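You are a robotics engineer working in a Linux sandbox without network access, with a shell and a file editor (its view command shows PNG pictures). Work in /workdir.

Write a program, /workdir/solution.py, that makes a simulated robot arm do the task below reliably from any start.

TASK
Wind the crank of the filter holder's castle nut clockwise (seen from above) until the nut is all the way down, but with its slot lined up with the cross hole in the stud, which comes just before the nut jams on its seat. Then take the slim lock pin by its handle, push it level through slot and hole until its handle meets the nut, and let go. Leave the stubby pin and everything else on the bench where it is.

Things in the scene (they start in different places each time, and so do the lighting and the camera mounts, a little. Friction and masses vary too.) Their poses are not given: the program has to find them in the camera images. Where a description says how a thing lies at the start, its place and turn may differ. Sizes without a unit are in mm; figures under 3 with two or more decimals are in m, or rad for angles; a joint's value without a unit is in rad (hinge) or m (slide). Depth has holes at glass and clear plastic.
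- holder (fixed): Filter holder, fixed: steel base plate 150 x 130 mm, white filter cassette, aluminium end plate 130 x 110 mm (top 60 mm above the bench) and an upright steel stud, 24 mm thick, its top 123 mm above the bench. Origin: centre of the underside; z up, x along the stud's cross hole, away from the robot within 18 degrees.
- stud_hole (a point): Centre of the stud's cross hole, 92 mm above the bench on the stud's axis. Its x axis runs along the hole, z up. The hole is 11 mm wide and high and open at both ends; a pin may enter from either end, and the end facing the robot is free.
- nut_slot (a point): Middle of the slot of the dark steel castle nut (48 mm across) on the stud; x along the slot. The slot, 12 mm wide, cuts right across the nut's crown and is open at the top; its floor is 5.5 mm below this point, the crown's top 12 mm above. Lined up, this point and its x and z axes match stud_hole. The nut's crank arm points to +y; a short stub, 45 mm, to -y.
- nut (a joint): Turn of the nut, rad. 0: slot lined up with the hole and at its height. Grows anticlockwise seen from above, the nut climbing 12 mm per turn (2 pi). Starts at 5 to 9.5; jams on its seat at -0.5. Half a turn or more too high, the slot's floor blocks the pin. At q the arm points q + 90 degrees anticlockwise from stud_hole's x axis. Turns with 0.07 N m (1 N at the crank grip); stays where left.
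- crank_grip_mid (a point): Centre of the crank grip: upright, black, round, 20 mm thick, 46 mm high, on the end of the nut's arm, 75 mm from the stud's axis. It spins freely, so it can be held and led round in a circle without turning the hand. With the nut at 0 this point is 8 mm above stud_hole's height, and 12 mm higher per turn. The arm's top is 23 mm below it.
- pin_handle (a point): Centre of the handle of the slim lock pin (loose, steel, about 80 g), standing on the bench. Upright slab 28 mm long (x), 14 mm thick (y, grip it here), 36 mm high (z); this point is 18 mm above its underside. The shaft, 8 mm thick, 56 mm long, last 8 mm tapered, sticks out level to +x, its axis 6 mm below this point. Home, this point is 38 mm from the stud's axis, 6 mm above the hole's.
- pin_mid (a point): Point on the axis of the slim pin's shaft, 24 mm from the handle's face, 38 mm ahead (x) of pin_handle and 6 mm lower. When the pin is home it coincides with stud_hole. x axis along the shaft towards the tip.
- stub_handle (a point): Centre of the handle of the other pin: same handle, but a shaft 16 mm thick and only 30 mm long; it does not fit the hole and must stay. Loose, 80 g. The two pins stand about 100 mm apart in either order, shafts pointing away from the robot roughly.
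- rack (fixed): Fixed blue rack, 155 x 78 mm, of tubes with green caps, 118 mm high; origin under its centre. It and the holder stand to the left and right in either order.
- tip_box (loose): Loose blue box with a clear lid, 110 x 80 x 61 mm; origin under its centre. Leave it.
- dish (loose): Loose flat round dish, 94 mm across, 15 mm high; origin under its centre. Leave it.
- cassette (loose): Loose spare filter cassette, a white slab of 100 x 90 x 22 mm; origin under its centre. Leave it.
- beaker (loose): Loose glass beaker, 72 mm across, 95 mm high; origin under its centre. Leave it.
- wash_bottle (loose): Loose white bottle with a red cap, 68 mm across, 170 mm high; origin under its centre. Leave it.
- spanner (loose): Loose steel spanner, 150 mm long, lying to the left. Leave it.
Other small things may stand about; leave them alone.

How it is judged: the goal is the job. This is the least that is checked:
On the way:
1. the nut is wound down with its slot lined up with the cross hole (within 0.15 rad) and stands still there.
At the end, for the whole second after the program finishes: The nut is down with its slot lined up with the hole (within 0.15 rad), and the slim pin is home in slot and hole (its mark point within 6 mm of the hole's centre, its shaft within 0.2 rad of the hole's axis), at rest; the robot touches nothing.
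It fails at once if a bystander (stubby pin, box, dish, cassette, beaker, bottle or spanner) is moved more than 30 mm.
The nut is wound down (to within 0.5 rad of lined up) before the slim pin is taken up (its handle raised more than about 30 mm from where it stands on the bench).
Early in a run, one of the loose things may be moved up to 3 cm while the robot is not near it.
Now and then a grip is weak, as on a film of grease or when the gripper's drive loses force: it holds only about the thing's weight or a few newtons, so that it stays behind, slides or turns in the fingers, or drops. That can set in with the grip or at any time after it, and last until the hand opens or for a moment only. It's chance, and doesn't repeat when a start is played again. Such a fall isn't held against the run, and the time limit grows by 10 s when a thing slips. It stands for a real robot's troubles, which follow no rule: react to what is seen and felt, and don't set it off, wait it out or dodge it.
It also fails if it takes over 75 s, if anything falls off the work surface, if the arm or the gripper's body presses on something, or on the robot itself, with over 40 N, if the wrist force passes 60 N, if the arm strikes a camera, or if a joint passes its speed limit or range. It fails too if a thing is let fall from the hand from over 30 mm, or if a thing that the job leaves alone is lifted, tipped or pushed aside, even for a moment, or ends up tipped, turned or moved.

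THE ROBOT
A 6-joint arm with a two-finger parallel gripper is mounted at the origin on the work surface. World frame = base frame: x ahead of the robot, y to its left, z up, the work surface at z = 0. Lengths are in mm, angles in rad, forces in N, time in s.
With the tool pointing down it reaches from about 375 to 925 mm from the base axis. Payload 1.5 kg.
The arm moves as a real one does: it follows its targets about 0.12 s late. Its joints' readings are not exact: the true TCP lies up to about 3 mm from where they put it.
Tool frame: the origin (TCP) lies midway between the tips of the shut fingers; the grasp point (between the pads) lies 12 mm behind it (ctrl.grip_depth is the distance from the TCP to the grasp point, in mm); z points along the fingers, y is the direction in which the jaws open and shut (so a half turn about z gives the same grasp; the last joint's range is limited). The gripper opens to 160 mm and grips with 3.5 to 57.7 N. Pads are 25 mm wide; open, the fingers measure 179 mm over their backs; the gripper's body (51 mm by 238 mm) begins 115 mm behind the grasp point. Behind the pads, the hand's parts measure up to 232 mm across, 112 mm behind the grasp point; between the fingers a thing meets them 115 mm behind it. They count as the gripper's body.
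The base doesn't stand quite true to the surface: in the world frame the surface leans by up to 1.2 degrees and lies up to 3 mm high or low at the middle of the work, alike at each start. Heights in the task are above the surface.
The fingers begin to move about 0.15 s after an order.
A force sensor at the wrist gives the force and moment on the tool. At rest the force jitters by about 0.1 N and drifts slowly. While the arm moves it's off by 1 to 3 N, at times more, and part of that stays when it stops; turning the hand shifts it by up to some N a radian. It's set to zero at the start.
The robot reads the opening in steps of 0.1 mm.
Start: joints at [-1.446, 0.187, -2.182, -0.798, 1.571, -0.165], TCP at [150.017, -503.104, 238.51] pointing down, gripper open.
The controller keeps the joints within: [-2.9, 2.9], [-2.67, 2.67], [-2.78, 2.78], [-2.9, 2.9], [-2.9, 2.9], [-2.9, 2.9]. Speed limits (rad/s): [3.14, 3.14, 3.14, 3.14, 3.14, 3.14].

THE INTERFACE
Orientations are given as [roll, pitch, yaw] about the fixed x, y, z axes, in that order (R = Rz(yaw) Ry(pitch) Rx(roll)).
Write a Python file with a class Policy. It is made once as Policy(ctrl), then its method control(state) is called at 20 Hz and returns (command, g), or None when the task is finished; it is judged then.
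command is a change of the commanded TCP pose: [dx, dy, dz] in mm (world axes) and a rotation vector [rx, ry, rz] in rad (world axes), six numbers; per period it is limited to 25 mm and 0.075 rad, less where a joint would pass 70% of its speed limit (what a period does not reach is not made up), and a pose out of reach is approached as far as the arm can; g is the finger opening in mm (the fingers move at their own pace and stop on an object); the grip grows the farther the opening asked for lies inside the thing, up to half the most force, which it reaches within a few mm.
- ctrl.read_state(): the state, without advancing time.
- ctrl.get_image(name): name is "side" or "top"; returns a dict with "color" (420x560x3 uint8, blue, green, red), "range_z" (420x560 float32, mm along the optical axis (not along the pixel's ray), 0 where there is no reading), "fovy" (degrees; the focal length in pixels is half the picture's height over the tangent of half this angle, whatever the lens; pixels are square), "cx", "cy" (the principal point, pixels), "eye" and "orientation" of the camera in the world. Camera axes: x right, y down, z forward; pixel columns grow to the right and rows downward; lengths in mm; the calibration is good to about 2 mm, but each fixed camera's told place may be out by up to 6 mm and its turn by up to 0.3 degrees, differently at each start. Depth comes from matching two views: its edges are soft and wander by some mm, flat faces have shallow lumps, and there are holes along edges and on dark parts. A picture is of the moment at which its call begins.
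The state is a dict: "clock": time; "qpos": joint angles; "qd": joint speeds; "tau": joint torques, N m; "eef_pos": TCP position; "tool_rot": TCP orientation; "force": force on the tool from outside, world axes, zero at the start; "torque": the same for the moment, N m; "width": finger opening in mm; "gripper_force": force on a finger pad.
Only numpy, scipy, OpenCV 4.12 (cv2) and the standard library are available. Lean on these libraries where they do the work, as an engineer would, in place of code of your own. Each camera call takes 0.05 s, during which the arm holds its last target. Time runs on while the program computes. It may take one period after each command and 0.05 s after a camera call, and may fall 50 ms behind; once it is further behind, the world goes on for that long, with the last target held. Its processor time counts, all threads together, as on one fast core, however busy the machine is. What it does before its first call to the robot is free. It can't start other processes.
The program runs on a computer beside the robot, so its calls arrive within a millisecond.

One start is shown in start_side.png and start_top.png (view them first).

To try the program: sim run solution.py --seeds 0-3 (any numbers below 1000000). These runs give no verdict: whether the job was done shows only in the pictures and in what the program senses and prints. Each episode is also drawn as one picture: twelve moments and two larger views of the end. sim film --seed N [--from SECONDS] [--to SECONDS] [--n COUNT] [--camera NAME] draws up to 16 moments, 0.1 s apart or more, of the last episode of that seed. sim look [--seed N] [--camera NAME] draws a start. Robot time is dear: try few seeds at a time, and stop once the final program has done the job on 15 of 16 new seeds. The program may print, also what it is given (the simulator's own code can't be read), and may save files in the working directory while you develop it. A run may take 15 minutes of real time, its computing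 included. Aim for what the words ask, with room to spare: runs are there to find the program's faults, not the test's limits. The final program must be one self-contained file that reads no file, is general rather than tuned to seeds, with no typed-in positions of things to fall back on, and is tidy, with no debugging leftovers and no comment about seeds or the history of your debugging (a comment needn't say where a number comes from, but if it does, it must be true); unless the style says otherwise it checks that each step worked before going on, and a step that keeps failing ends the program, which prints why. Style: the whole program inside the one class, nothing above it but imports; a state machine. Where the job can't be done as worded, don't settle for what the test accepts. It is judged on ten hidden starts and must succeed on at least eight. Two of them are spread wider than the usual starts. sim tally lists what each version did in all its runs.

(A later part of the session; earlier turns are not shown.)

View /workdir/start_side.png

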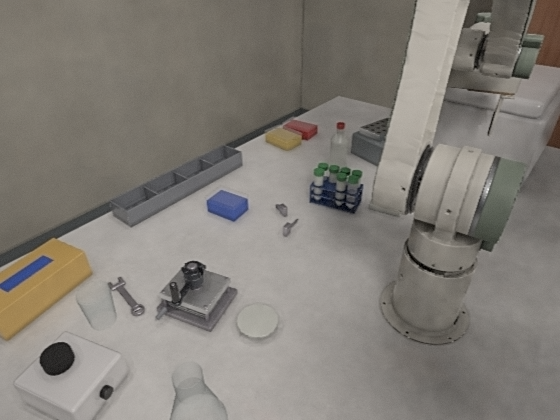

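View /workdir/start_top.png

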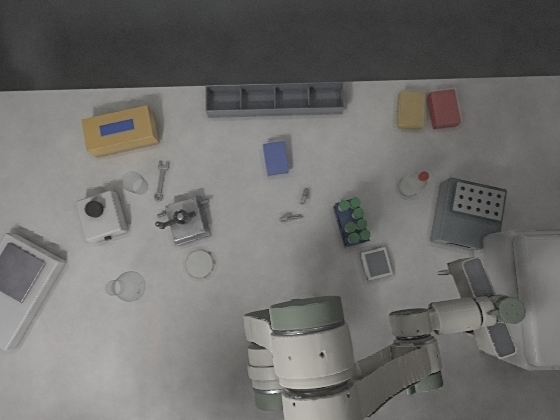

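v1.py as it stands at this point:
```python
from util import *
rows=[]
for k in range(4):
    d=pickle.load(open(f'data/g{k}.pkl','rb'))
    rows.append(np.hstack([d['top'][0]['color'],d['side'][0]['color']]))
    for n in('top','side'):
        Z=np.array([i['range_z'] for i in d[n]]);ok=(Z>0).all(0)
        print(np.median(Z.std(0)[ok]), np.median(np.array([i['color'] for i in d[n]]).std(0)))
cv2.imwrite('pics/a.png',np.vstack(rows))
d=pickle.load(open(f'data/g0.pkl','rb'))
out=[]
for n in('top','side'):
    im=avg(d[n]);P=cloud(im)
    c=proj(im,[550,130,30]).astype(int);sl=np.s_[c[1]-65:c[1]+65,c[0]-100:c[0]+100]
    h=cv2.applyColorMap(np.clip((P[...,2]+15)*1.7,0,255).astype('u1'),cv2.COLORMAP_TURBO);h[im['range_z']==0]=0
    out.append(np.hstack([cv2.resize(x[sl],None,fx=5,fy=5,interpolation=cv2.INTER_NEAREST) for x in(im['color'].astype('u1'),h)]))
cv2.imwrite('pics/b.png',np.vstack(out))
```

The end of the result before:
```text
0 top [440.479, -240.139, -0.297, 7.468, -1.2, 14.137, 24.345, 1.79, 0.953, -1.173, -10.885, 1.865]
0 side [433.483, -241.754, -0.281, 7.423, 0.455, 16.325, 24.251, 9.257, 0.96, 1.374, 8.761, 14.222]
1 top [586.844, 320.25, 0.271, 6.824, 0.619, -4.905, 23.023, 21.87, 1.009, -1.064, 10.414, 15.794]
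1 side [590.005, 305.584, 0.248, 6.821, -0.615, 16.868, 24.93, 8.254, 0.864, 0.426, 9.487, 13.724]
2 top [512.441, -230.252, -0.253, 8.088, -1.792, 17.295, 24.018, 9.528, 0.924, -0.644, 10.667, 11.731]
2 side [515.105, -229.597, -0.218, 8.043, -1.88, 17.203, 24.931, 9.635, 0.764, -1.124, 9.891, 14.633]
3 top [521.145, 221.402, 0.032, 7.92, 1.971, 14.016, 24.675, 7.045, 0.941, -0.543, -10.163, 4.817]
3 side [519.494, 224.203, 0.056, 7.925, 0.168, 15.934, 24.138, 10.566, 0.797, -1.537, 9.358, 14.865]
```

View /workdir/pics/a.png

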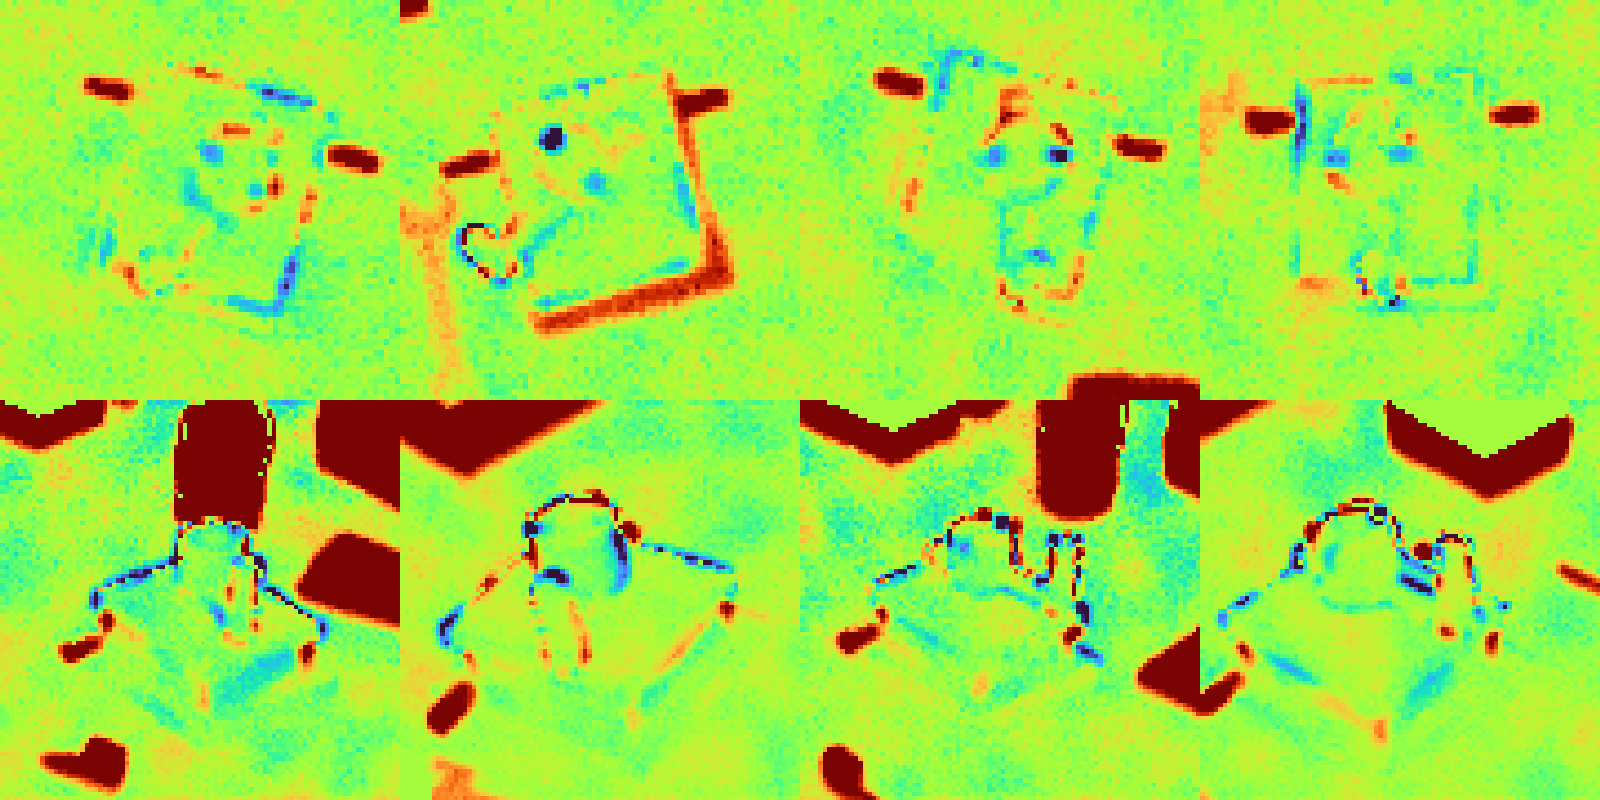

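```bash
cd /workdir; cat > core.py <<'E'
import cv2
import numpy as np
from scipy.optimize import least_squares
from scipy.spatial import cKDTree
from scipy.spatial.transform import Rotation


class Policy:
    DT = 0.05
    BLUR = 0.9
    def __init__(self, ctrl):
        cv2.setNumThreads(1)
        self.ctrl = ctrl
        self.planes = {}
        self.machine = self.run()

    @staticmethod
    def wrap(a):
        return (a + np.pi) % (2 * np.pi) - np.pi

    @staticmethod
    def unit(a):
        return np.array([np.cos(a), np.sin(a), 0.0])

    @staticmethod
    def rz(a):
        c, s = np.cos(a), np.sin(a)
        return np.array([[c, -s, 0], [s, c, 0], [0, 0, 1]])

    @staticmethod
    def plane_frame(plane):
        normal = np.array([-plane[0], -plane[1], 1.0])
        return Rotation.align_vectors([normal], [[0, 0, 1]])[0].as_matrix(), np.array([0, 0, plane[2]])

    def view(self, name, frames=3):
        shots = [self.ctrl.get_image(name) for _ in range(frames)]
        stack = np.array([s["range_z"] for s in shots])
        depth = stack.sum(0) / np.maximum((stack > 0).sum(0), 1)
        shot = shots[0]
        focal = depth.shape[0] / 2 / np.tan(np.radians(shot["fovy"]) / 2)
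        K = np.array([[focal, 0, shot["cx"]], [0, focal, shot["cy"]], [0, 0, 1]])
        to_ray = Rotation.from_euler("xyz", shot["orientation"]).as_matrix() @ np.linalg.inv(K)
        v, u = np.indices(depth.shape)
        pixels = np.dstack([u * depth, v * depth, depth])
        if name not in self.planes:
            p = pixels[::2, ::2].reshape(-1, 3) @ to_ray.T + shot["eye"]
            p = p[(abs(p[:, 0] - 550) < 280) & (abs(p[:, 1]) < 480) & (abs(p[:, 2]) < 30)]
            A = np.c_[p[:, :2], np.ones(len(p))]
            keep = np.ones(len(p), bool)
            for band in (12, 6, 4, 4, 4):
                plane = np.linalg.lstsq(A[keep], p[keep, 2], rcond=None)[0]
                keep = abs(A @ plane - p[:, 2]) < band
            self.planes[name] = plane
        R, origin = self.plane_frame(self.planes[name])
        eye, to_ray = R.T @ (shot["eye"] - origin), R.T @ to_ray
        return dict(depth=depth, eye=eye, to_ray=to_ray, points=pixels @ to_ray.T + eye)

    def patch(self, view, centre, radius, fine=2):
        c = np.linalg.solve(view["to_ray"], centre - view["eye"])
        half = int(radius / np.linalg.norm(view["to_ray"][:, 0]) / c[2]) + 2
        rows, cols = view["depth"].shape
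        u0 = int(np.clip(c[0] / c[2] - half, 0, cols - 2 * half))
        v0 = int(np.clip(c[1] / c[2] - half, 0, rows - 2 * half))
        v, u = (np.indices((2 * half * fine,) * 2) + 0.5) / fine - 0.5
        rays = view["to_ray"] @ np.array([u.ravel() + u0, v.ravel() + v0, np.ones(u.size)])
        return dict(eye=view["eye"], rays=rays.astype(np.float32), fine=fine,
                    depth=view["depth"][v0:v0 + 2 * half, u0:u0 + 2 * half])

    def render(self, patch, parts):
        eye, rays, fine = patch["eye"], patch["rays"], patch["fine"]
        depth = np.float32(-eye[2]) / rays[2]
        for is_round, centre, R, half in parts:
            o = (R.T @ (eye - centre)).astype(np.float32)[:, None]
            d = R.T.astype(np.float32) @ rays + np.float32(1e-9)
            h = np.array(half, np.float32)[:, None]
            a, b = (-h - o) / d, (h - o) / d
            near, far = np.minimum(a, b), np.maximum(a, b)
            if is_round:
                dd = d[0] ** 2 + d[1] ** 2
                mid = -(o[0] * d[0] + o[1] * d[1]) / dd
                chord = np.sqrt(np.maximum(h[0] ** 2 * dd - (o[0] * d[1] - o[1] * d[0]) ** 2, 0)) / dd
                near[:2], far[:2] = mid - chord, mid + chord
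            near = near.max(0)
            depth = np.where(near < far.min(0), np.minimum(depth, near), depth)
        size = len(patch["depth"])
        depth = cv2.GaussianBlur(depth.reshape(size * fine, -1), (0, 0), self.BLUR * fine)
        return cv2.resize(depth, (size, size), interpolation=cv2.INTER_AREA)

    def misfit(self, patch, parts):
        return np.where(patch["depth"] > 0, self.render(patch, parts) - patch["depth"], 0).ravel()

    def cost(self, patch, parts):
        return np.log1p((self.misfit(patch, parts) / 5) ** 2).sum()

    def fit(self, patch, model, guess, steps, rounds=7):
        def residual(p):
            return self.misfit(patch, model(p))

        def jacobian(p):
            return np.array([(residual(p + e) - residual(p - e)) / (2 * e.sum()) for e in np.diag(steps)]).T
        return least_squares(residual, guess, jacobian, loss="soft_l1", f_scale=4, x_scale=steps,
                             max_nfev=rounds, ftol=1e-4).x

    def holder_parts(self, pose):
        x, y, yaw, turn = pose
        R, arm = self.rz(yaw), self.rz(yaw + turn + np.pi / 2)
        lift = 12 * turn / (2 * np.pi)

        def at(z, out=0):
            return np.array([x, y, z]) + out * arm[:, 0]
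        return [(False, at(8), R, (75, 65, 8)), (False, at(31), R, (56, 46, 15)),
                (False, at(53), R, (65, 55, 7)), (True, at(91), R, (12, 12, 32)),
                (True, at(83 + lift), R, (24, 24, 20)), (False, at(72 + lift, 20), arm, (65, 8, 5)),
                (True, at(100 + lift, 75), R, (10, 10, 23))]

    def find_holder(self, view):
        p = view["points"][view["depth"] > 0]
        p = p[(p[:, 0] > 200) & (np.hypot(p[:, 0], p[:, 1]) < 900)]
        plate = p[abs(p[:, 2] - 60) < 5, :2]
        tall = p[abs(p[:, 2] - 115) < 15, :2][::3]
        tree = cKDTree(plate)
        score = tree.query_ball_point(tall, 60, return_length=True) - 2 * tree.query_ball_point(tall, 20, return_length=True)
        x, y = tall[score.argmax()]
        coarse = self.patch(view, np.array([x, y, 60]), 110, 1)
        yaw = min(np.arange(-0.6, 0.61, 0.15), key=lambda a: self.cost(coarse, self.holder_parts([x, y, a, 7])[:5]))
        x, y, yaw = self.fit(coarse, lambda p: self.holder_parts([*p, 7])[:5], [x, y, yaw], [2, 2, .04])
        turn = min(np.arange(-0.5, 11, 0.2), key=lambda a: self.cost(coarse, self.holder_parts([x, y, yaw, a])))
        return np.array([x, y, yaw, turn])

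    def fit_holder(self, view, guess):
        patch = self.patch(view, np.array([*guess[:2], 60]), 105)
        pose = self.fit(patch, self.holder_parts, guess, [1, 1, .015, .015], 9)
        return pose, self.cost(patch, self.holder_parts(pose)) / self.cost(patch, [])
E
cat > off.py <<'E'
import pickle,time,numpy as np,sys
from core import Policy
class C:
    def __init__(s,d): s.d=d;s.i=0
    def get_image(s,n): s.i+=1;return s.d[n][s.i%len(s.d[n])]
Policy.run=lambda s:None
for k in range(4):
    p=Policy(C(pickle.load(open(f'data/g{k}.pkl','rb'))));t=time.process_time()
    a=p.view('top');b=p.view('side');t1=time.process_time();g=p.find_holder(a);t2=time.process_time()
    print(g.round(3),p.fit_holder(a,g),p.fit_holder(b,g),t1-t,t2-t1,time.process_time()-t2)
E
OMP_NUM_THREADS=1 python3 off.py
```

```text
[ 4.40957e+02 -2.40713e+02 -2.88000e-01  7.50000e+00] (array([ 4.40921822e+02, -2.40464886e+02, -2.95962237e-01,  7.46720447e+00]), np.float64(0.16396044369859092)) (array([ 4.34081642e+02, -2.43289118e+02, -2.90547263e-01,  7.41735274e+00]), np.float64(0.3637318361017237)) 0.04494277400000002 0.05458294199999991 0.11002249400000008
[5.86421e+02 3.20931e+02 2.60000e-01 6.90000e+00] (array([5.86643532e+02, 3.20440187e+02, 2.64386846e-01, 6.83459443e+00]), np.float64(0.16805389519296599)) (array([5.90947067e+02, 3.05605131e+02, 2.47213412e-01, 6.83532756e+00]), np.float64(0.20974093408747127)) 0.03836529799999999 0.04699273599999998 0.15935149300000007
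[ 5.14100e+02 -2.30218e+02 -2.56000e-01  8.10000e+00] (array([ 5.13767134e+02, -2.30197492e+02, -2.55825625e-01,  8.08775315e+00]), np.float64(0.16922907836123086)) (array([ 5.15147542e+02, -2.29068084e+02, -2.15236015e-01,  8.03694165e+00]), np.float64(0.3034901667921791)) 0.02336263900000013 0.043536432000000014 0.08889191999999979
[5.19979e+02 2.21394e+02 2.70000e-02 7.90000e+00] (array([5.19834289e+02, 2.21635876e+02, 3.77998938e-02, 7.91601573e+00]), np.float64(0.18233456214979366)) (array([5.19183185e+02, 2.24358309e+02, 6.28440396e-02, 7.90402582e+00]), np.float64(0.23121147665322658)) 0.022145936000000033 0.05201475099999997 0.11859712100000008
```

```bash
cd /workdir; cat > motion.py <<'E'

    def control(self, state):
        self.state = state
        if self.planes:
            self.sense()
        return next(self.machine, None)

    def sense(self):
        s = self.state
        self.now, self.width = s["clock"], s["width"]
        self.pos = self.bench.T @ (s["eef_pos"] - self.origin)
        self.rot = self.bench.T @ Rotation.from_euler("xyz", s["tool_rot"]).as_matrix()
        self.force = self.bench.T @ s["force"]

    def tool(self, yaw):
        return self.rz(yaw) @ np.diag([1.0, -1.0, -1.0])

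    def step(self, goal=None, yaw=None):
        self.goal = self.goal if goal is None else np.array(goal, float)
        self.yaw = self.yaw if yaw is None else yaw
        pos, rot = self.goal + self.trim, self.tilt.as_matrix() @ self.tool(self.yaw)
        move = pos - self.sent_pos
        turn = Rotation.from_matrix(rot @ self.sent_rot.T).as_rotvec()
        self.sent_pos, self.sent_rot = pos, rot
        return np.r_[self.bench @ move, self.bench @ turn], self.opening

    def wait(self, seconds):
        for _ in range(round(seconds / self.DT)):
            yield self.step()

    def move(self, goal, yaw=None, speed=350, swing=False):
        start, yaw0 = self.goal.copy(), self.yaw
        yaw = yaw0 if yaw is None else yaw
        length = np.linalg.norm(goal - start)
        seconds = max(1.57 * length / speed, 1.57 * abs(yaw - yaw0) / 1.35, np.sqrt(5 * length / 1200))
        n = int(seconds / self.DT) + 1
        a0, a1 = np.arctan2(start[1], start[0]), np.arctan2(goal[1], goal[0])
        for k in range(1, n + 1):
            s = (1 - np.cos(np.pi * k / n)) / 2
            if swing:
                p = self.rz(s * (a1 - a0)) @ ((1 - s) * start + s * self.rz(a0 - a1) @ goal)
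            else:
                p = (1 - s) * start + s * goal
            yield self.step(p, yaw0 + s * (yaw - yaw0))

    def run(self):
        top, side = self.view("top"), self.view("side")
        self.bench, self.origin = self.plane_frame(np.mean(list(self.planes.values()), 0))
        self.sense()
        self.goal, self.sent_pos, self.sent_rot = self.pos, self.pos, self.rot
        self.yaw = np.arctan2(self.rot[1, 0], self.rot[0, 0])
        self.trim, self.tilt, self.opening = np.zeros(3), Rotation.identity(), 80
        g = self.find_holder(top)
        h = (self.fit_holder(top, g)[0] + self.fit_holder(side, g)[0]) / 2
        print(h)
        snap = {}
        def shot(k): snap[k] = {n: [self.ctrl.get_image(n) for _ in range(3)] for n in ('top', 'side')}; snap[k]['st'] = self.state
        self.tag = 'go'
        yield from self.move(np.r_[h[:2], 220], h[2] + np.pi / 2, swing=True)
        yield from self.wait(1)
        shot('over')
        self.tag = 'down'
        yield from self.move(np.r_[h[:2], 106])
        yield from self.wait(1)
        self.tag = 'close'
        f0 = self.force
        for i in range(70):
            self.opening = max(self.opening - 1, 40)
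            f = (self.force - f0) @ self.unit(h[2])
            yield self.step(self.goal + self.unit(h[2]) * np.clip(0.04 * f, -1, 1) * (abs(f) > .5))
        shot('nut')
        self.tag = 'push'
        for d in [.2] * 5 + [0] * 8 + [-.2] * 10 + [0] * 8 + [.2] * 5:
            yield self.step(self.goal + self.unit(h[2]) * d)
        self.tag = 'open'
        self.opening = 70
        yield from self.wait(.8)
        yield from self.move(np.r_[self.goal[:2], 170])
        self.opening = 0
        yield from self.move(np.r_[self.goal[:2], 170], h[2])
        yield from self.move(np.r_[self.goal[:2], 133])
        yield from self.wait(.5)
        self.tag = 'touch'
        f0 = self.force
        while self.force[2] - f0[2] < 5:
            yield self.step(self.goal - [0, 0, .4])
        yield from self.wait(.6)
        shot('touch')
        self.tag = 'up'
        yield from self.move(np.r_[self.goal[:2], 220])
        self.opening = 40
        yield from self.move(np.r_[500, 0, 200], 0)
        yield from self.wait(.6)
        shot('mid')
        import pickle
        pickle.dump((self.log, snap), open('data/exp.pkl', 'wb'))

    log = []
    tag = ''
    _step = step
    def step(self, *a):
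        r = self._step(*a)
        e = Rotation.from_matrix(self.rot @ self.tool(self.yaw).T).as_rotvec()
        self.log.append((self.tag, np.r_[self.now, self.goal, self.pos - self.goal, e * 1000, self.force, self.opening, self.width, self.state['gripper_force']]))
        return r
E
cat core.py motion.py > exp.py; sim run exp.py --seeds 1; python3 -c "
import pickle,numpy as np
np.set_printoptions(suppress=True,linewidth=200,precision=2,floatmode='fixed')
L,s=pickle.load(open('data/exp.pkl','rb'))
for i,(t,r) in enumerate(L):
    if i%(2 if t in('close','push','touch','open') else 6)==0: print(t,' '.join('%.2f'%x for x in r))
import cv2
cv2.imwrite('pics/a.png',np.vstack([np.hstack([v['top'][0]['color'],v['side'][0]['color']]) for v in s.values()]))
"; ls pics
```

View /workdir/pics/a.png

```text
seed 1: ran (23.73 s, 0.13 s of it while the program computed)
  peaks (forces smoothed over 0.04 s; joint_speed as a share of its limit): {'wrist_N': 10.78, 'joint_speed': 0.42}
  printed:
    [5.88826737e+02 3.12962389e+02 2.62734209e-01 6.81986656e+00]
seed 1 drawn, picture: /workdir/pics/film_5_1.png
1 run
go 0.00 149.48 -502.93 239.39 -0.33 -0.04 0.01 12.07 -1.95 -1.12 0.00 0.00 0.00 80.00 160.01 0.00
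go 0.73 165.02 -500.55 239.07 -11.13 -2.67 1.33 -3.55 -0.63 -36.81 -0.74 0.33 -0.57 80.00 137.97 0.00
go 1.03 203.03 -492.67 238.28 -22.29 -6.40 1.63 -5.20 -1.43 -75.08 -0.59 -0.43 0.75 80.00 82.72 0.00
go 1.33 261.01 -474.83 237.05 -32.17 -12.87 2.13 -6.56 -2.97 -110.55 0.39 -0.04 0.54 80.00 80.00 0.00
go 1.63 334.08 -441.32 235.46 -39.51 -21.89 2.21 -5.61 -4.31 -141.06 -0.48 0.88 -0.59 80.00 80.00 0.00
go 1.93 414.66 -387.15 233.58 -42.48 -33.33 2.18 -4.01 -5.48 -164.42 1.29 0.73 -0.41 80.00 80.00 0.00
go 2.23 493.03 -310.22 231.50 -40.12 -45.40 2.06 -2.01 -6.08 -179.42 2.05 0.84 -0.53 80.00 80.00 0.00
go 2.53 559.21 -212.97 229.34 -32.58 -55.58 1.85 0.03 -5.88 -185.31 0.14 1.80 0.23 80.00 80.00 0.00
go 2.83 605.51 -102.57 227.19 -21.40 -61.38 1.55 1.93 -4.98 -181.77 0.69 1.19 0.39 80.00 80.00 0.00
go 3.13 628.86 10.56 225.17 -9.25 -61.28 1.18 3.60 -3.57 -168.98 -0.56 1.56 0.73 80.00 80.00 0.00
go 3.43 631.66 115.35 223.37 0.91 -55.37 0.76 4.63 -1.83 -147.59 0.48 1.49 0.66 80.00 80.00 0.00
go 3.73 620.71 202.60 221.90 6.99 -44.91 0.33 5.05 -0.14 -118.67 -0.08 2.20 -0.40 80.00 80.00 0.00
go 4.03 604.89 266.25 220.81 8.22 -31.66 -0.10 5.06 1.23 -83.70 -0.78 2.84 -0.46 80.00 80.00 0.00
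go 4.33 592.48 303.27 220.17 5.66 -17.67 0.44 5.36 1.31 -45.43 -1.08 1.67 0.44 80.00 80.00 0.00
go 4.63 588.83 312.96 220.00 1.05 -3.95 1.10 5.79 0.68 -6.61 -0.54 1.95 0.05 80.00 80.00 0.00
go 4.93 588.83 312.96 220.00 0.41 -2.12 1.18 5.70 0.57 -0.64 -0.99 1.65 0.11 80.00 80.00 0.00
go 5.23 588.83 312.96 220.00 0.30 -1.80 1.22 5.84 0.53 -0.18 -0.84 1.82 0.31 80.00 80.00 0.00
go 5.53 588.83 312.96 220.00 0.23 -1.64 1.24 5.84 0.49 0.08 -0.77 1.59 0.45 80.00 80.00 0.00
down 6.13 588.83 312.96 187.73 2.47 -0.67 30.91 8.43 -6.21 0.20 -0.49 1.91 2.08 80.00 80.00 0.00
down 6.43 588.83 312.96 118.44 0.60 -1.14 35.86 5.83 0.75 0.44 -0.32 2.16 0.18 80.00 80.00 0.00
down 6.73 588.83 312.96 106.00 -1.86 -1.89 -1.34 3.00 8.25 0.69 -1.42 1.01 -1.68 80.00 80.00 0.00
down 7.03 588.83 312.96 106.00 1.01 -0.75 2.50 6.85 -2.01 0.86 -0.43 1.58 0.23 80.00 80.00 0.00
down 7.33 588.83 312.96 106.00 0.50 -1.36 1.92 6.34 -0.64 0.28 -1.09 1.47 0.03 80.00 80.00 0.00
close 7.63 588.83 312.96 106.00 0.46 -1.52 1.75 6.24 -0.35 0.06 -0.97 1.59 0.06 79.00 80.00 0.00
close 7.73 588.83 312.96 106.00 0.37 -1.57 1.52 6.11 0.00 0.05 -0.91 1.54 0.20 77.00 80.00 0.00
close 7.83 588.83 312.96 106.00 0.34 -1.58 1.40 6.05 0.16 0.05 -0.97 1.43 0.15 75.00 79.33 0.00
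close 7.93 588.83 312.96 106.00 0.32 -1.59 1.34 6.02 0.24 0.04 -0.82 1.49 0.24 73.00 77.52 0.00
close 8.03 588.83 312.96 106.00 0.31 -1.59 1.32 6.01 0.27 0.05 -0.79 1.30 0.18 71.00 75.48 0.00
close 8.13 588.83 312.96 106.00 0.30 -1.60 1.30 6.00 0.29 0.04 -0.84 1.50 0.21 69.00 73.56 0.00
close 8.23 588.83 312.96 106.00 0.21 -1.63 1.22 5.93 0.49 0.05 -0.79 1.59 0.02 67.00 71.53 0.00
close 8.33 588.83 312.96 106.00 0.22 -1.62 1.25 5.95 0.44 0.05 -0.80 1.41 0.24 65.00 69.50 0.00
close 8.43 588.83 312.96 106.00 0.20 -1.63 1.22 5.93 0.49 0.05 -0.81 1.65 0.12 63.00 67.57 0.00
close 8.53 588.83 312.96 106.00 0.22 -1.62 1.24 5.94 0.44 0.05 -0.87 1.41 0.35 61.00 65.54 0.00
close 8.63 588.83 312.96 106.00 0.21 -1.63 1.23 5.93 0.48 0.05 -1.00 1.49 0.33 59.00 63.51 0.00
close 8.73 588.83 312.96 106.00 0.21 -1.62 1.24 5.94 0.45 0.05 -0.77 1.48 0.15 57.00 61.59 0.00
close 8.83 588.83 312.96 106.00 0.21 -1.63 1.23 5.93 0.47 0.05 -1.02 1.52 0.41 55.00 59.55 0.00
close 8.93 588.83 312.96 106.00 0.21 -1.62 1.24 5.94 0.46 0.05 -0.98 1.44 0.23 53.00 57.52 0.00
close 9.03 588.83 312.96 106.00 0.21 -1.63 1.23 5.94 0.47 0.05 -0.75 1.33 0.23 51.00 55.48 0.00
close 9.13 588.83 312.96 106.00 0.21 -1.63 1.23 5.94 0.47 0.05 -0.97 1.54 0.15 49.00 53.56 0.00
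close 9.23 588.83 312.96 106.00 0.21 -1.63 1.24 5.94 0.46 0.05 -0.93 1.60 0.33 47.00 51.53 0.00
close 9.33 588.90 312.98 106.00 0.23 -1.63 1.28 6.08 0.26 -0.31 0.13 2.07 -0.38 45.00 49.61 9.58
close 9.43 588.98 313.00 106.00 0.17 -1.64 1.27 6.04 0.24 -0.49 -0.02 1.99 -0.14 43.00 48.82 28.85
close 9.53 589.04 313.02 106.00 0.12 -1.66 1.25 6.05 0.24 -0.49 -0.40 1.79 0.28 41.00 48.82 28.85
close 9.63 589.06 313.03 106.00 0.10 -1.66 1.25 6.05 0.23 -0.36 -0.35 1.88 0.54 40.00 48.82 28.85
close 9.73 589.11 313.04 106.00 0.05 -1.67 1.24 6.02 0.33 -0.23 -0.35 1.88 1.05 40.00 48.82 28.85
close 9.83 589.17 313.05 106.00 -0.01 -1.69 1.23 5.98 0.40 -0.13 -0.40 1.83 1.37 40.00 48.82 28.85
close 9.93 589.17 313.05 106.00 0.01 -1.68 1.22 5.86 0.63 -0.06 -1.15 1.66 2.05 40.00 48.82 28.85
close 10.03 589.11 313.04 106.00 0.08 -1.66 1.20 5.78 0.76 -0.01 -1.83 1.24 2.52 40.00 48.82 28.85
close 10.13 589.02 313.01 106.00 0.17 -1.64 1.20 5.77 0.78 0.02 -2.17 1.15 2.72 40.00 48.82 28.85
close 10.23 588.93 312.99 106.00 0.26 -1.62 1.20 5.77 0.78 0.03 -2.04 1.10 2.73 40.00 48.82 28.85
close 10.33 588.85 312.97 106.00 0.34 -1.59 1.19 5.77 0.79 0.04 -2.01 1.21 2.55 40.00 48.82 28.85
close 10.43 588.77 312.95 106.00 0.42 -1.57 1.19 5.77 0.79 0.04 -1.95 1.14 2.84 40.00 48.82 28.85
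close 10.53 588.68 312.92 106.00 0.51 -1.55 1.19 5.77 0.79 0.04 -1.87 1.06 2.51 40.00 48.82 28.85
close 10.63 588.61 312.90 106.00 0.58 -1.53 1.20 5.78 0.76 0.04 -1.79 1.28 2.58 40.00 48.82 28.85
close 10.73 588.58 312.90 106.00 0.59 -1.52 1.20 5.93 0.48 0.03 -1.10 1.45 2.51 40.00 48.82 28.85
close 10.83 588.58 312.90 106.00 0.58 -1.53 1.20 6.06 0.21 0.02 -0.47 1.55 2.15 40.00 48.82 28.85
close 10.93 588.65 312.91 106.00 0.51 -1.55 1.21 6.11 0.08 0.02 -0.16 1.75 2.16 40.00 48.82 28.85
close 11.03 588.74 312.94 106.00 0.41 -1.58 1.21 6.13 0.06 0.02 0.22 2.09 2.22 40.00 48.82 28.85
push 11.13 588.98 313.00 106.00 0.18 -1.64 1.21 6.13 0.06 0.01 0.12 2.00 2.38 40.00 48.82 28.85
push 11.53 589.36 313.11 106.00 -0.22 -1.75 1.23 6.15 0.10 0.02 0.87 2.10 1.29 40.00 48.82 28.85
push 11.63 589.75 313.21 106.00 -0.61 -1.86 1.23 6.08 0.37 0.01 1.23 2.44 1.38 40.00 48.82 28.85
push 11.73 589.75 313.21 106.00 -0.59 -1.84 1.22 5.69 1.19 0.03 -0.40 1.64 1.57 40.00 48.82 28.85
push 11.83 589.75 313.21 106.00 -0.56 -1.84 1.21 5.44 1.69 0.13 -1.75 1.11 1.97 40.00 48.82 28.85
push 11.93 589.75 313.21 106.00 -0.53 -1.83 1.17 5.34 1.77 0.14 -3.19 0.38 3.53 40.00 48.82 28.85
push 12.03 589.75 313.21 106.00 -0.51 -1.82 1.13 5.24 1.84 0.16 -4.63 -0.33 5.20 40.00 48.82 28.85
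push 12.13 589.36 313.11 106.00 -0.10 -1.71 1.09 5.17 1.88 0.22 -6.02 -0.77 6.22 40.00 48.82 28.85
push 12.23 588.98 313.00 106.00 0.28 -1.60 1.10 5.17 1.88 0.22 -5.90 -0.70 6.18 40.00 48.82 28.85
push 12.33 588.59 312.90 106.00 0.66 -1.50 1.10 5.20 1.83 0.22 -5.37 -0.67 6.17 40.00 48.82 28.85
push 12.43 588.20 312.79 106.00 1.03 -1.40 1.11 5.46 1.32 0.20 -4.20 -0.18 5.88 40.00 48.82 28.85
push 12.53 587.82 312.69 106.00 1.38 -1.31 1.14 5.79 0.66 0.18 -2.47 0.74 4.55 40.00 48.82 28.85
push 12.63 587.82 312.69 106.00 1.33 -1.33 1.23 6.23 -0.13 0.15 0.80 2.26 1.71 40.00 48.82 28.85
push 12.73 587.82 312.69 106.00 1.27 -1.35 1.31 6.61 -0.74 0.15 3.97 3.55 -1.29 40.00 48.82 28.85
push 12.83 587.82 312.69 106.00 1.24 -1.36 1.34 6.74 -0.88 0.14 5.30 4.14 -2.87 40.00 48.82 28.85
push 12.93 587.82 312.69 106.00 1.24 -1.36 1.34 6.74 -0.89 0.15 5.27 4.28 -2.89 40.00 48.82 28.85
push 13.03 588.20 312.79 106.00 0.86 -1.47 1.35 6.74 -0.89 0.14 5.42 4.26 -2.82 40.00 48.82 28.85
push 13.13 588.59 312.90 106.00 0.47 -1.57 1.34 6.74 -0.89 0.15 5.31 4.03 -2.64 40.00 48.82 28.85
open 13.23 588.78 312.95 106.00 0.28 -1.62 1.34 6.71 -0.84 0.15 4.89 3.98 -2.71 70.00 48.82 28.85
open 13.33 588.78 312.95 106.00 0.31 -1.61 1.34 6.51 -0.53 0.17 3.64 3.56 -2.48 70.00 48.82 28.85
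open 13.43 588.78 312.95 106.00 -0.36 -1.91 0.98 5.55 1.21 0.72 -1.21 1.40 0.39 70.00 53.22 0.00
open 13.53 588.78 312.95 106.00 -0.83 -2.07 0.49 4.98 2.78 0.73 -1.08 1.46 0.02 70.00 67.01 0.00
open 13.63 588.78 312.95 106.00 -0.54 -1.86 0.77 5.35 2.13 0.66 -1.01 1.37 -0.15 70.00 69.61 0.00
open 13.73 588.78 312.95 106.00 -0.34 -1.90 0.87 5.36 1.83 0.35 -0.87 1.56 -0.03 70.00 69.95 0.00
open 13.83 588.78 312.95 106.00 -0.17 -1.72 1.02 5.59 1.50 0.35 -0.70 1.56 -0.26 70.00 69.95 0.00
open 13.93 588.78 312.95 106.00 -0.05 -1.76 1.09 5.60 1.30 0.17 -0.85 1.71 -0.21 70.00 69.95 0.00
open 14.03 588.78 312.95 107.30 -0.02 -1.71 -0.18 5.65 1.25 0.16 -0.78 1.85 -0.33 70.00 69.95 0.00
open 14.13 588.78 312.95 117.04 -0.09 -1.74 -9.95 5.51 1.68 0.10 -0.72 1.86 -0.20 70.00 69.95 0.00
open 14.23 588.78 312.95 133.45 -1.95 -2.59 -24.17 3.18 7.71 -0.12 -1.29 1.26 -1.46 70.00 69.95 0.00
open 14.33 588.78 312.95 151.29 -1.44 -2.33 -28.75 3.85 6.15 -0.06 -1.33 1.28 -0.62 70.00 69.95 0.00
open 14.43 588.78 312.95 164.92 0.36 -1.78 -22.87 5.87 0.59 -0.20 -0.99 1.90 -0.13 70.00 69.95 0.00
open 14.53 588.78 312.95 170.00 1.37 -1.41 -9.88 7.38 -3.36 -0.21 -1.04 1.93 0.58 70.00 69.95 0.00
open 14.63 588.78 312.95 170.00 2.31 -1.09 1.97 8.68 -7.02 10.97 -0.75 1.67 1.79 0.00 69.95 0.00
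open 14.73 588.78 312.95 170.00 1.31 -1.55 2.98 7.31 -3.58 39.09 -0.94 1.60 0.76 0.00 69.95 0.00
open 14.83 588.78 312.95 170.00 0.06 -1.99 1.03 5.72 1.07 72.06 -0.85 1.77 -0.13 0.00 57.40 0.00
open 14.93 588.78 312.95 170.00 0.07 -2.09 0.77 5.44 1.24 104.36 -1.21 1.39 0.01 0.00 38.08 0.00
open 15.03 588.78 312.95 170.00 0.08 -2.06 0.73 5.43 1.12 134.01 -0.71 1.21 0.22 0.00 17.97 0.00
open 15.13 588.78 312.95 170.00 -0.04 -2.18 0.56 5.16 1.21 159.72 -0.71 1.42 0.03 0.00 2.82 0.00
open 15.23 588.78 312.95 170.00 0.00 -2.24 0.58 5.05 0.53 180.81 -0.96 1.86 -0.23 0.00 0.45 0.00
open 15.33 588.78 312.95 170.00 0.05 -2.35 0.56 4.79 -0.06 196.62 -0.51 1.35 -0.24 0.00 0.45 0.00
open 15.43 588.78 312.95 170.00 0.11 -2.47 0.56 4.46 -0.73 206.71 -0.63 1.36 0.68 0.00 0.45 0.00
open 15.53 588.78 312.95 170.00 0.18 -2.61 0.55 4.01 -1.34 210.78 -0.52 2.04 -0.00 0.00 0.45 0.00
open 15.63 588.78 312.95 170.00 0.18 -2.60 0.56 3.51 -1.91 208.95 -0.49 1.40 -0.21 0.00 0.45 0.00
open 15.73 588.78 312.95 170.00 0.19 -2.60 0.58 2.92 -2.41 201.09 -0.12 2.27 -0.55 0.00 0.45 0.00
open 15.83 588.78 312.95 170.00 0.18 -2.59 0.59 2.33 -2.82 187.41 -0.02 1.33 -0.13 0.00 0.45 0.00
open 15.93 588.78 312.95 170.00 0.19 -2.59 0.62 1.74 -3.14 168.27 0.09 1.57 0.51 0.00 0.45 0.00
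open 16.03 588.78 312.95 170.00 0.19 -2.58 0.64 1.20 -3.36 144.25 -0.43 1.22 -0.01 0.00 0.45 0.00
open 16.13 588.78 312.95 170.00 0.16 -2.58 0.63 0.72 -3.48 116.04 -0.36 1.25 -0.41 0.00 0.45 0.00
open 16.23 588.78 312.95 170.00 0.15 -2.59 0.64 0.36 -3.63 84.44 0.10 1.69 -0.01 0.00 0.45 0.00
open 16.33 588.78 312.95 170.00 0.13 -2.59 0.58 0.10 -3.66 50.36 0.41 1.28 0.24 0.00 0.45 0.00
open 16.43 588.78 312.95 168.59 0.10 -2.60 1.93 -0.08 -3.63 17.62 0.39 1.34 0.17 0.00 0.45 0.00
open 16.53 588.78 312.95 158.58 0.35 -2.37 12.02 0.18 -4.74 3.15 -0.09 1.46 -0.01 0.00 0.45 0.00
open 16.63 588.78 312.95 144.42 2.14 -1.25 23.66 2.63 -11.09 0.27 0.57 1.63 1.90 0.00 0.45 0.00
open 16.73 588.78 312.95 134.41 1.20 -1.45 20.55 1.56 -8.26 -0.19 0.64 1.90 0.60 0.00 0.45 0.00
open 16.83 588.78 312.95 133.00 -1.32 -2.44 5.86 -1.57 -0.25 -0.34 0.45 1.65 -1.86 0.00 0.45 0.00
open 16.93 588.78 312.95 133.00 -2.11 -2.70 -1.70 -2.53 2.35 -0.33 0.08 1.22 -1.61 0.00 0.45 0.00
open 17.03 588.78 312.95 133.00 0.05 -1.79 0.37 0.14 -4.72 -0.23 1.00 1.37 1.05 0.00 0.45 0.00
open 17.13 588.78 312.95 133.00 0.03 -1.74 0.86 0.37 -5.41 -0.13 -0.12 1.32 -0.19 0.00 0.45 0.00
open 17.23 588.78 312.95 133.00 0.37 -1.56 1.49 0.82 -6.60 -0.06 0.44 1.51 0.35 0.00 0.45 0.00
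touch 17.33 588.78 312.95 132.60 0.23 -1.59 1.78 0.72 -6.27 -0.04 0.06 1.44 -0.30 0.00 0.45 0.00
touch 17.43 588.78 312.95 131.80 0.32 -1.56 2.68 0.80 -6.50 -0.04 0.31 1.46 0.12 0.00 0.45 0.00
touch 17.53 588.78 312.95 131.00 0.44 -1.51 3.46 0.96 -6.95 -0.03 0.41 1.40 -0.02 0.00 0.45 0.00
touch 17.63 588.78 312.95 130.20 0.73 -1.41 3.66 1.20 -7.61 -0.05 0.20 1.42 0.02 0.00 0.45 0.00
touch 17.73 588.78 312.95 129.40 0.70 -1.41 3.25 1.00 -7.03 -0.04 0.33 1.59 -0.07 0.00 0.45 0.00
touch 17.83 588.78 312.95 128.60 0.78 -1.38 3.13 1.01 -7.10 -0.05 0.31 1.76 0.26 0.00 0.45 0.00
touch 17.93 588.78 312.95 127.80 0.46 -1.48 2.77 0.75 -6.37 -0.03 0.20 1.76 0.10 0.00 0.45 0.00
touch 18.03 588.78 312.95 127.00 0.33 -1.53 2.62 0.65 -6.10 0.03 0.14 1.42 0.11 0.00 0.45 0.00
touch 18.13 588.78 312.95 126.20 0.30 -1.54 2.58 0.63 -6.06 0.05 0.26 1.37 0.17 0.00 0.45 0.00
touch 18.23 588.78 312.95 125.40 0.26 -1.55 2.55 0.61 -5.99 0.12 0.20 1.06 0.31 0.00 0.45 0.00
touch 18.33 588.78 312.95 124.60 0.24 -1.56 2.52 0.58 -5.94 0.11 0.47 1.08 0.08 0.00 0.45 0.00
touch 18.43 588.78 312.95 123.80 0.22 -1.56 2.51 0.58 -5.92 0.11 0.10 1.15 0.09 0.00 0.45 0.00
touch 18.53 588.78 312.95 123.80 0.48 -1.44 2.21 0.74 -6.94 0.34 -3.50 -0.15 6.90 0.00 0.45 3.11
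touch 18.63 588.78 312.95 123.80 0.49 -1.44 2.19 0.81 -7.35 0.35 -5.01 -0.77 8.05 0.00 0.45 3.95
touch 18.73 588.78 312.95 123.80 0.49 -1.44 2.19 0.86 -7.39 0.32 -5.39 -1.26 8.50 0.00 0.45 4.22
touch 18.83 588.78 312.95 123.80 0.50 -1.44 2.19 0.86 -7.40 0.32 -5.85 -1.00 8.77 0.00 0.45 4.35
touch 18.93 588.78 312.95 123.80 0.49 -1.44 2.19 0.85 -7.40 0.33 -5.66 -1.16 8.92 0.00 0.45 4.36
touch 19.03 588.78 312.95 123.80 0.49 -1.44 2.19 0.84 -7.41 0.33 -5.71 -1.36 8.90 0.00 0.45 4.36
up 19.63 588.78 312.95 166.10 -3.39 -2.99 -34.58 -3.49 4.82 0.19 -0.40 1.14 -2.81 0.00 0.45 0.00
up 19.93 588.78 312.95 218.60 0.45 -1.70 -20.34 1.14 -7.77 0.43 0.15 0.97 0.59 0.00 0.45 0.00
up 20.23 582.84 291.99 218.66 4.42 17.18 1.89 0.91 -5.46 16.91 0.63 3.60 -0.10 40.00 4.86 0.00
up 20.53 562.45 220.12 214.07 11.49 41.71 2.74 -0.17 -3.35 37.53 0.89 2.51 0.53 40.00 39.66 0.00
up 20.83 535.16 123.94 207.92 14.45 50.52 4.25 -0.54 -4.46 44.77 0.35 0.79 0.44 40.00 40.00 0.00
up 21.13 511.40 40.19 202.57 11.57 39.46 4.23 -1.22 -5.51 34.58 -0.00 1.47 -0.52 40.00 40.00 0.00
up 21.43 500.24 0.86 200.05 4.00 12.54 2.75 -1.89 -5.90 10.69 0.37 0.17 0.15 40.00 40.00 0.00
up 21.73 500.00 0.00 200.00 0.51 -1.28 1.76 -1.11 -6.77 0.53 0.38 1.20 0.34 40.00 40.00 0.00
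up 22.03 500.00 0.00 200.00 0.38 -1.30 1.64 -1.13 -6.58 0.78 0.32 1.33 -0.13 40.00 40.00 0.00
a.png
b.png
film_5_1.png
look_1.png
```

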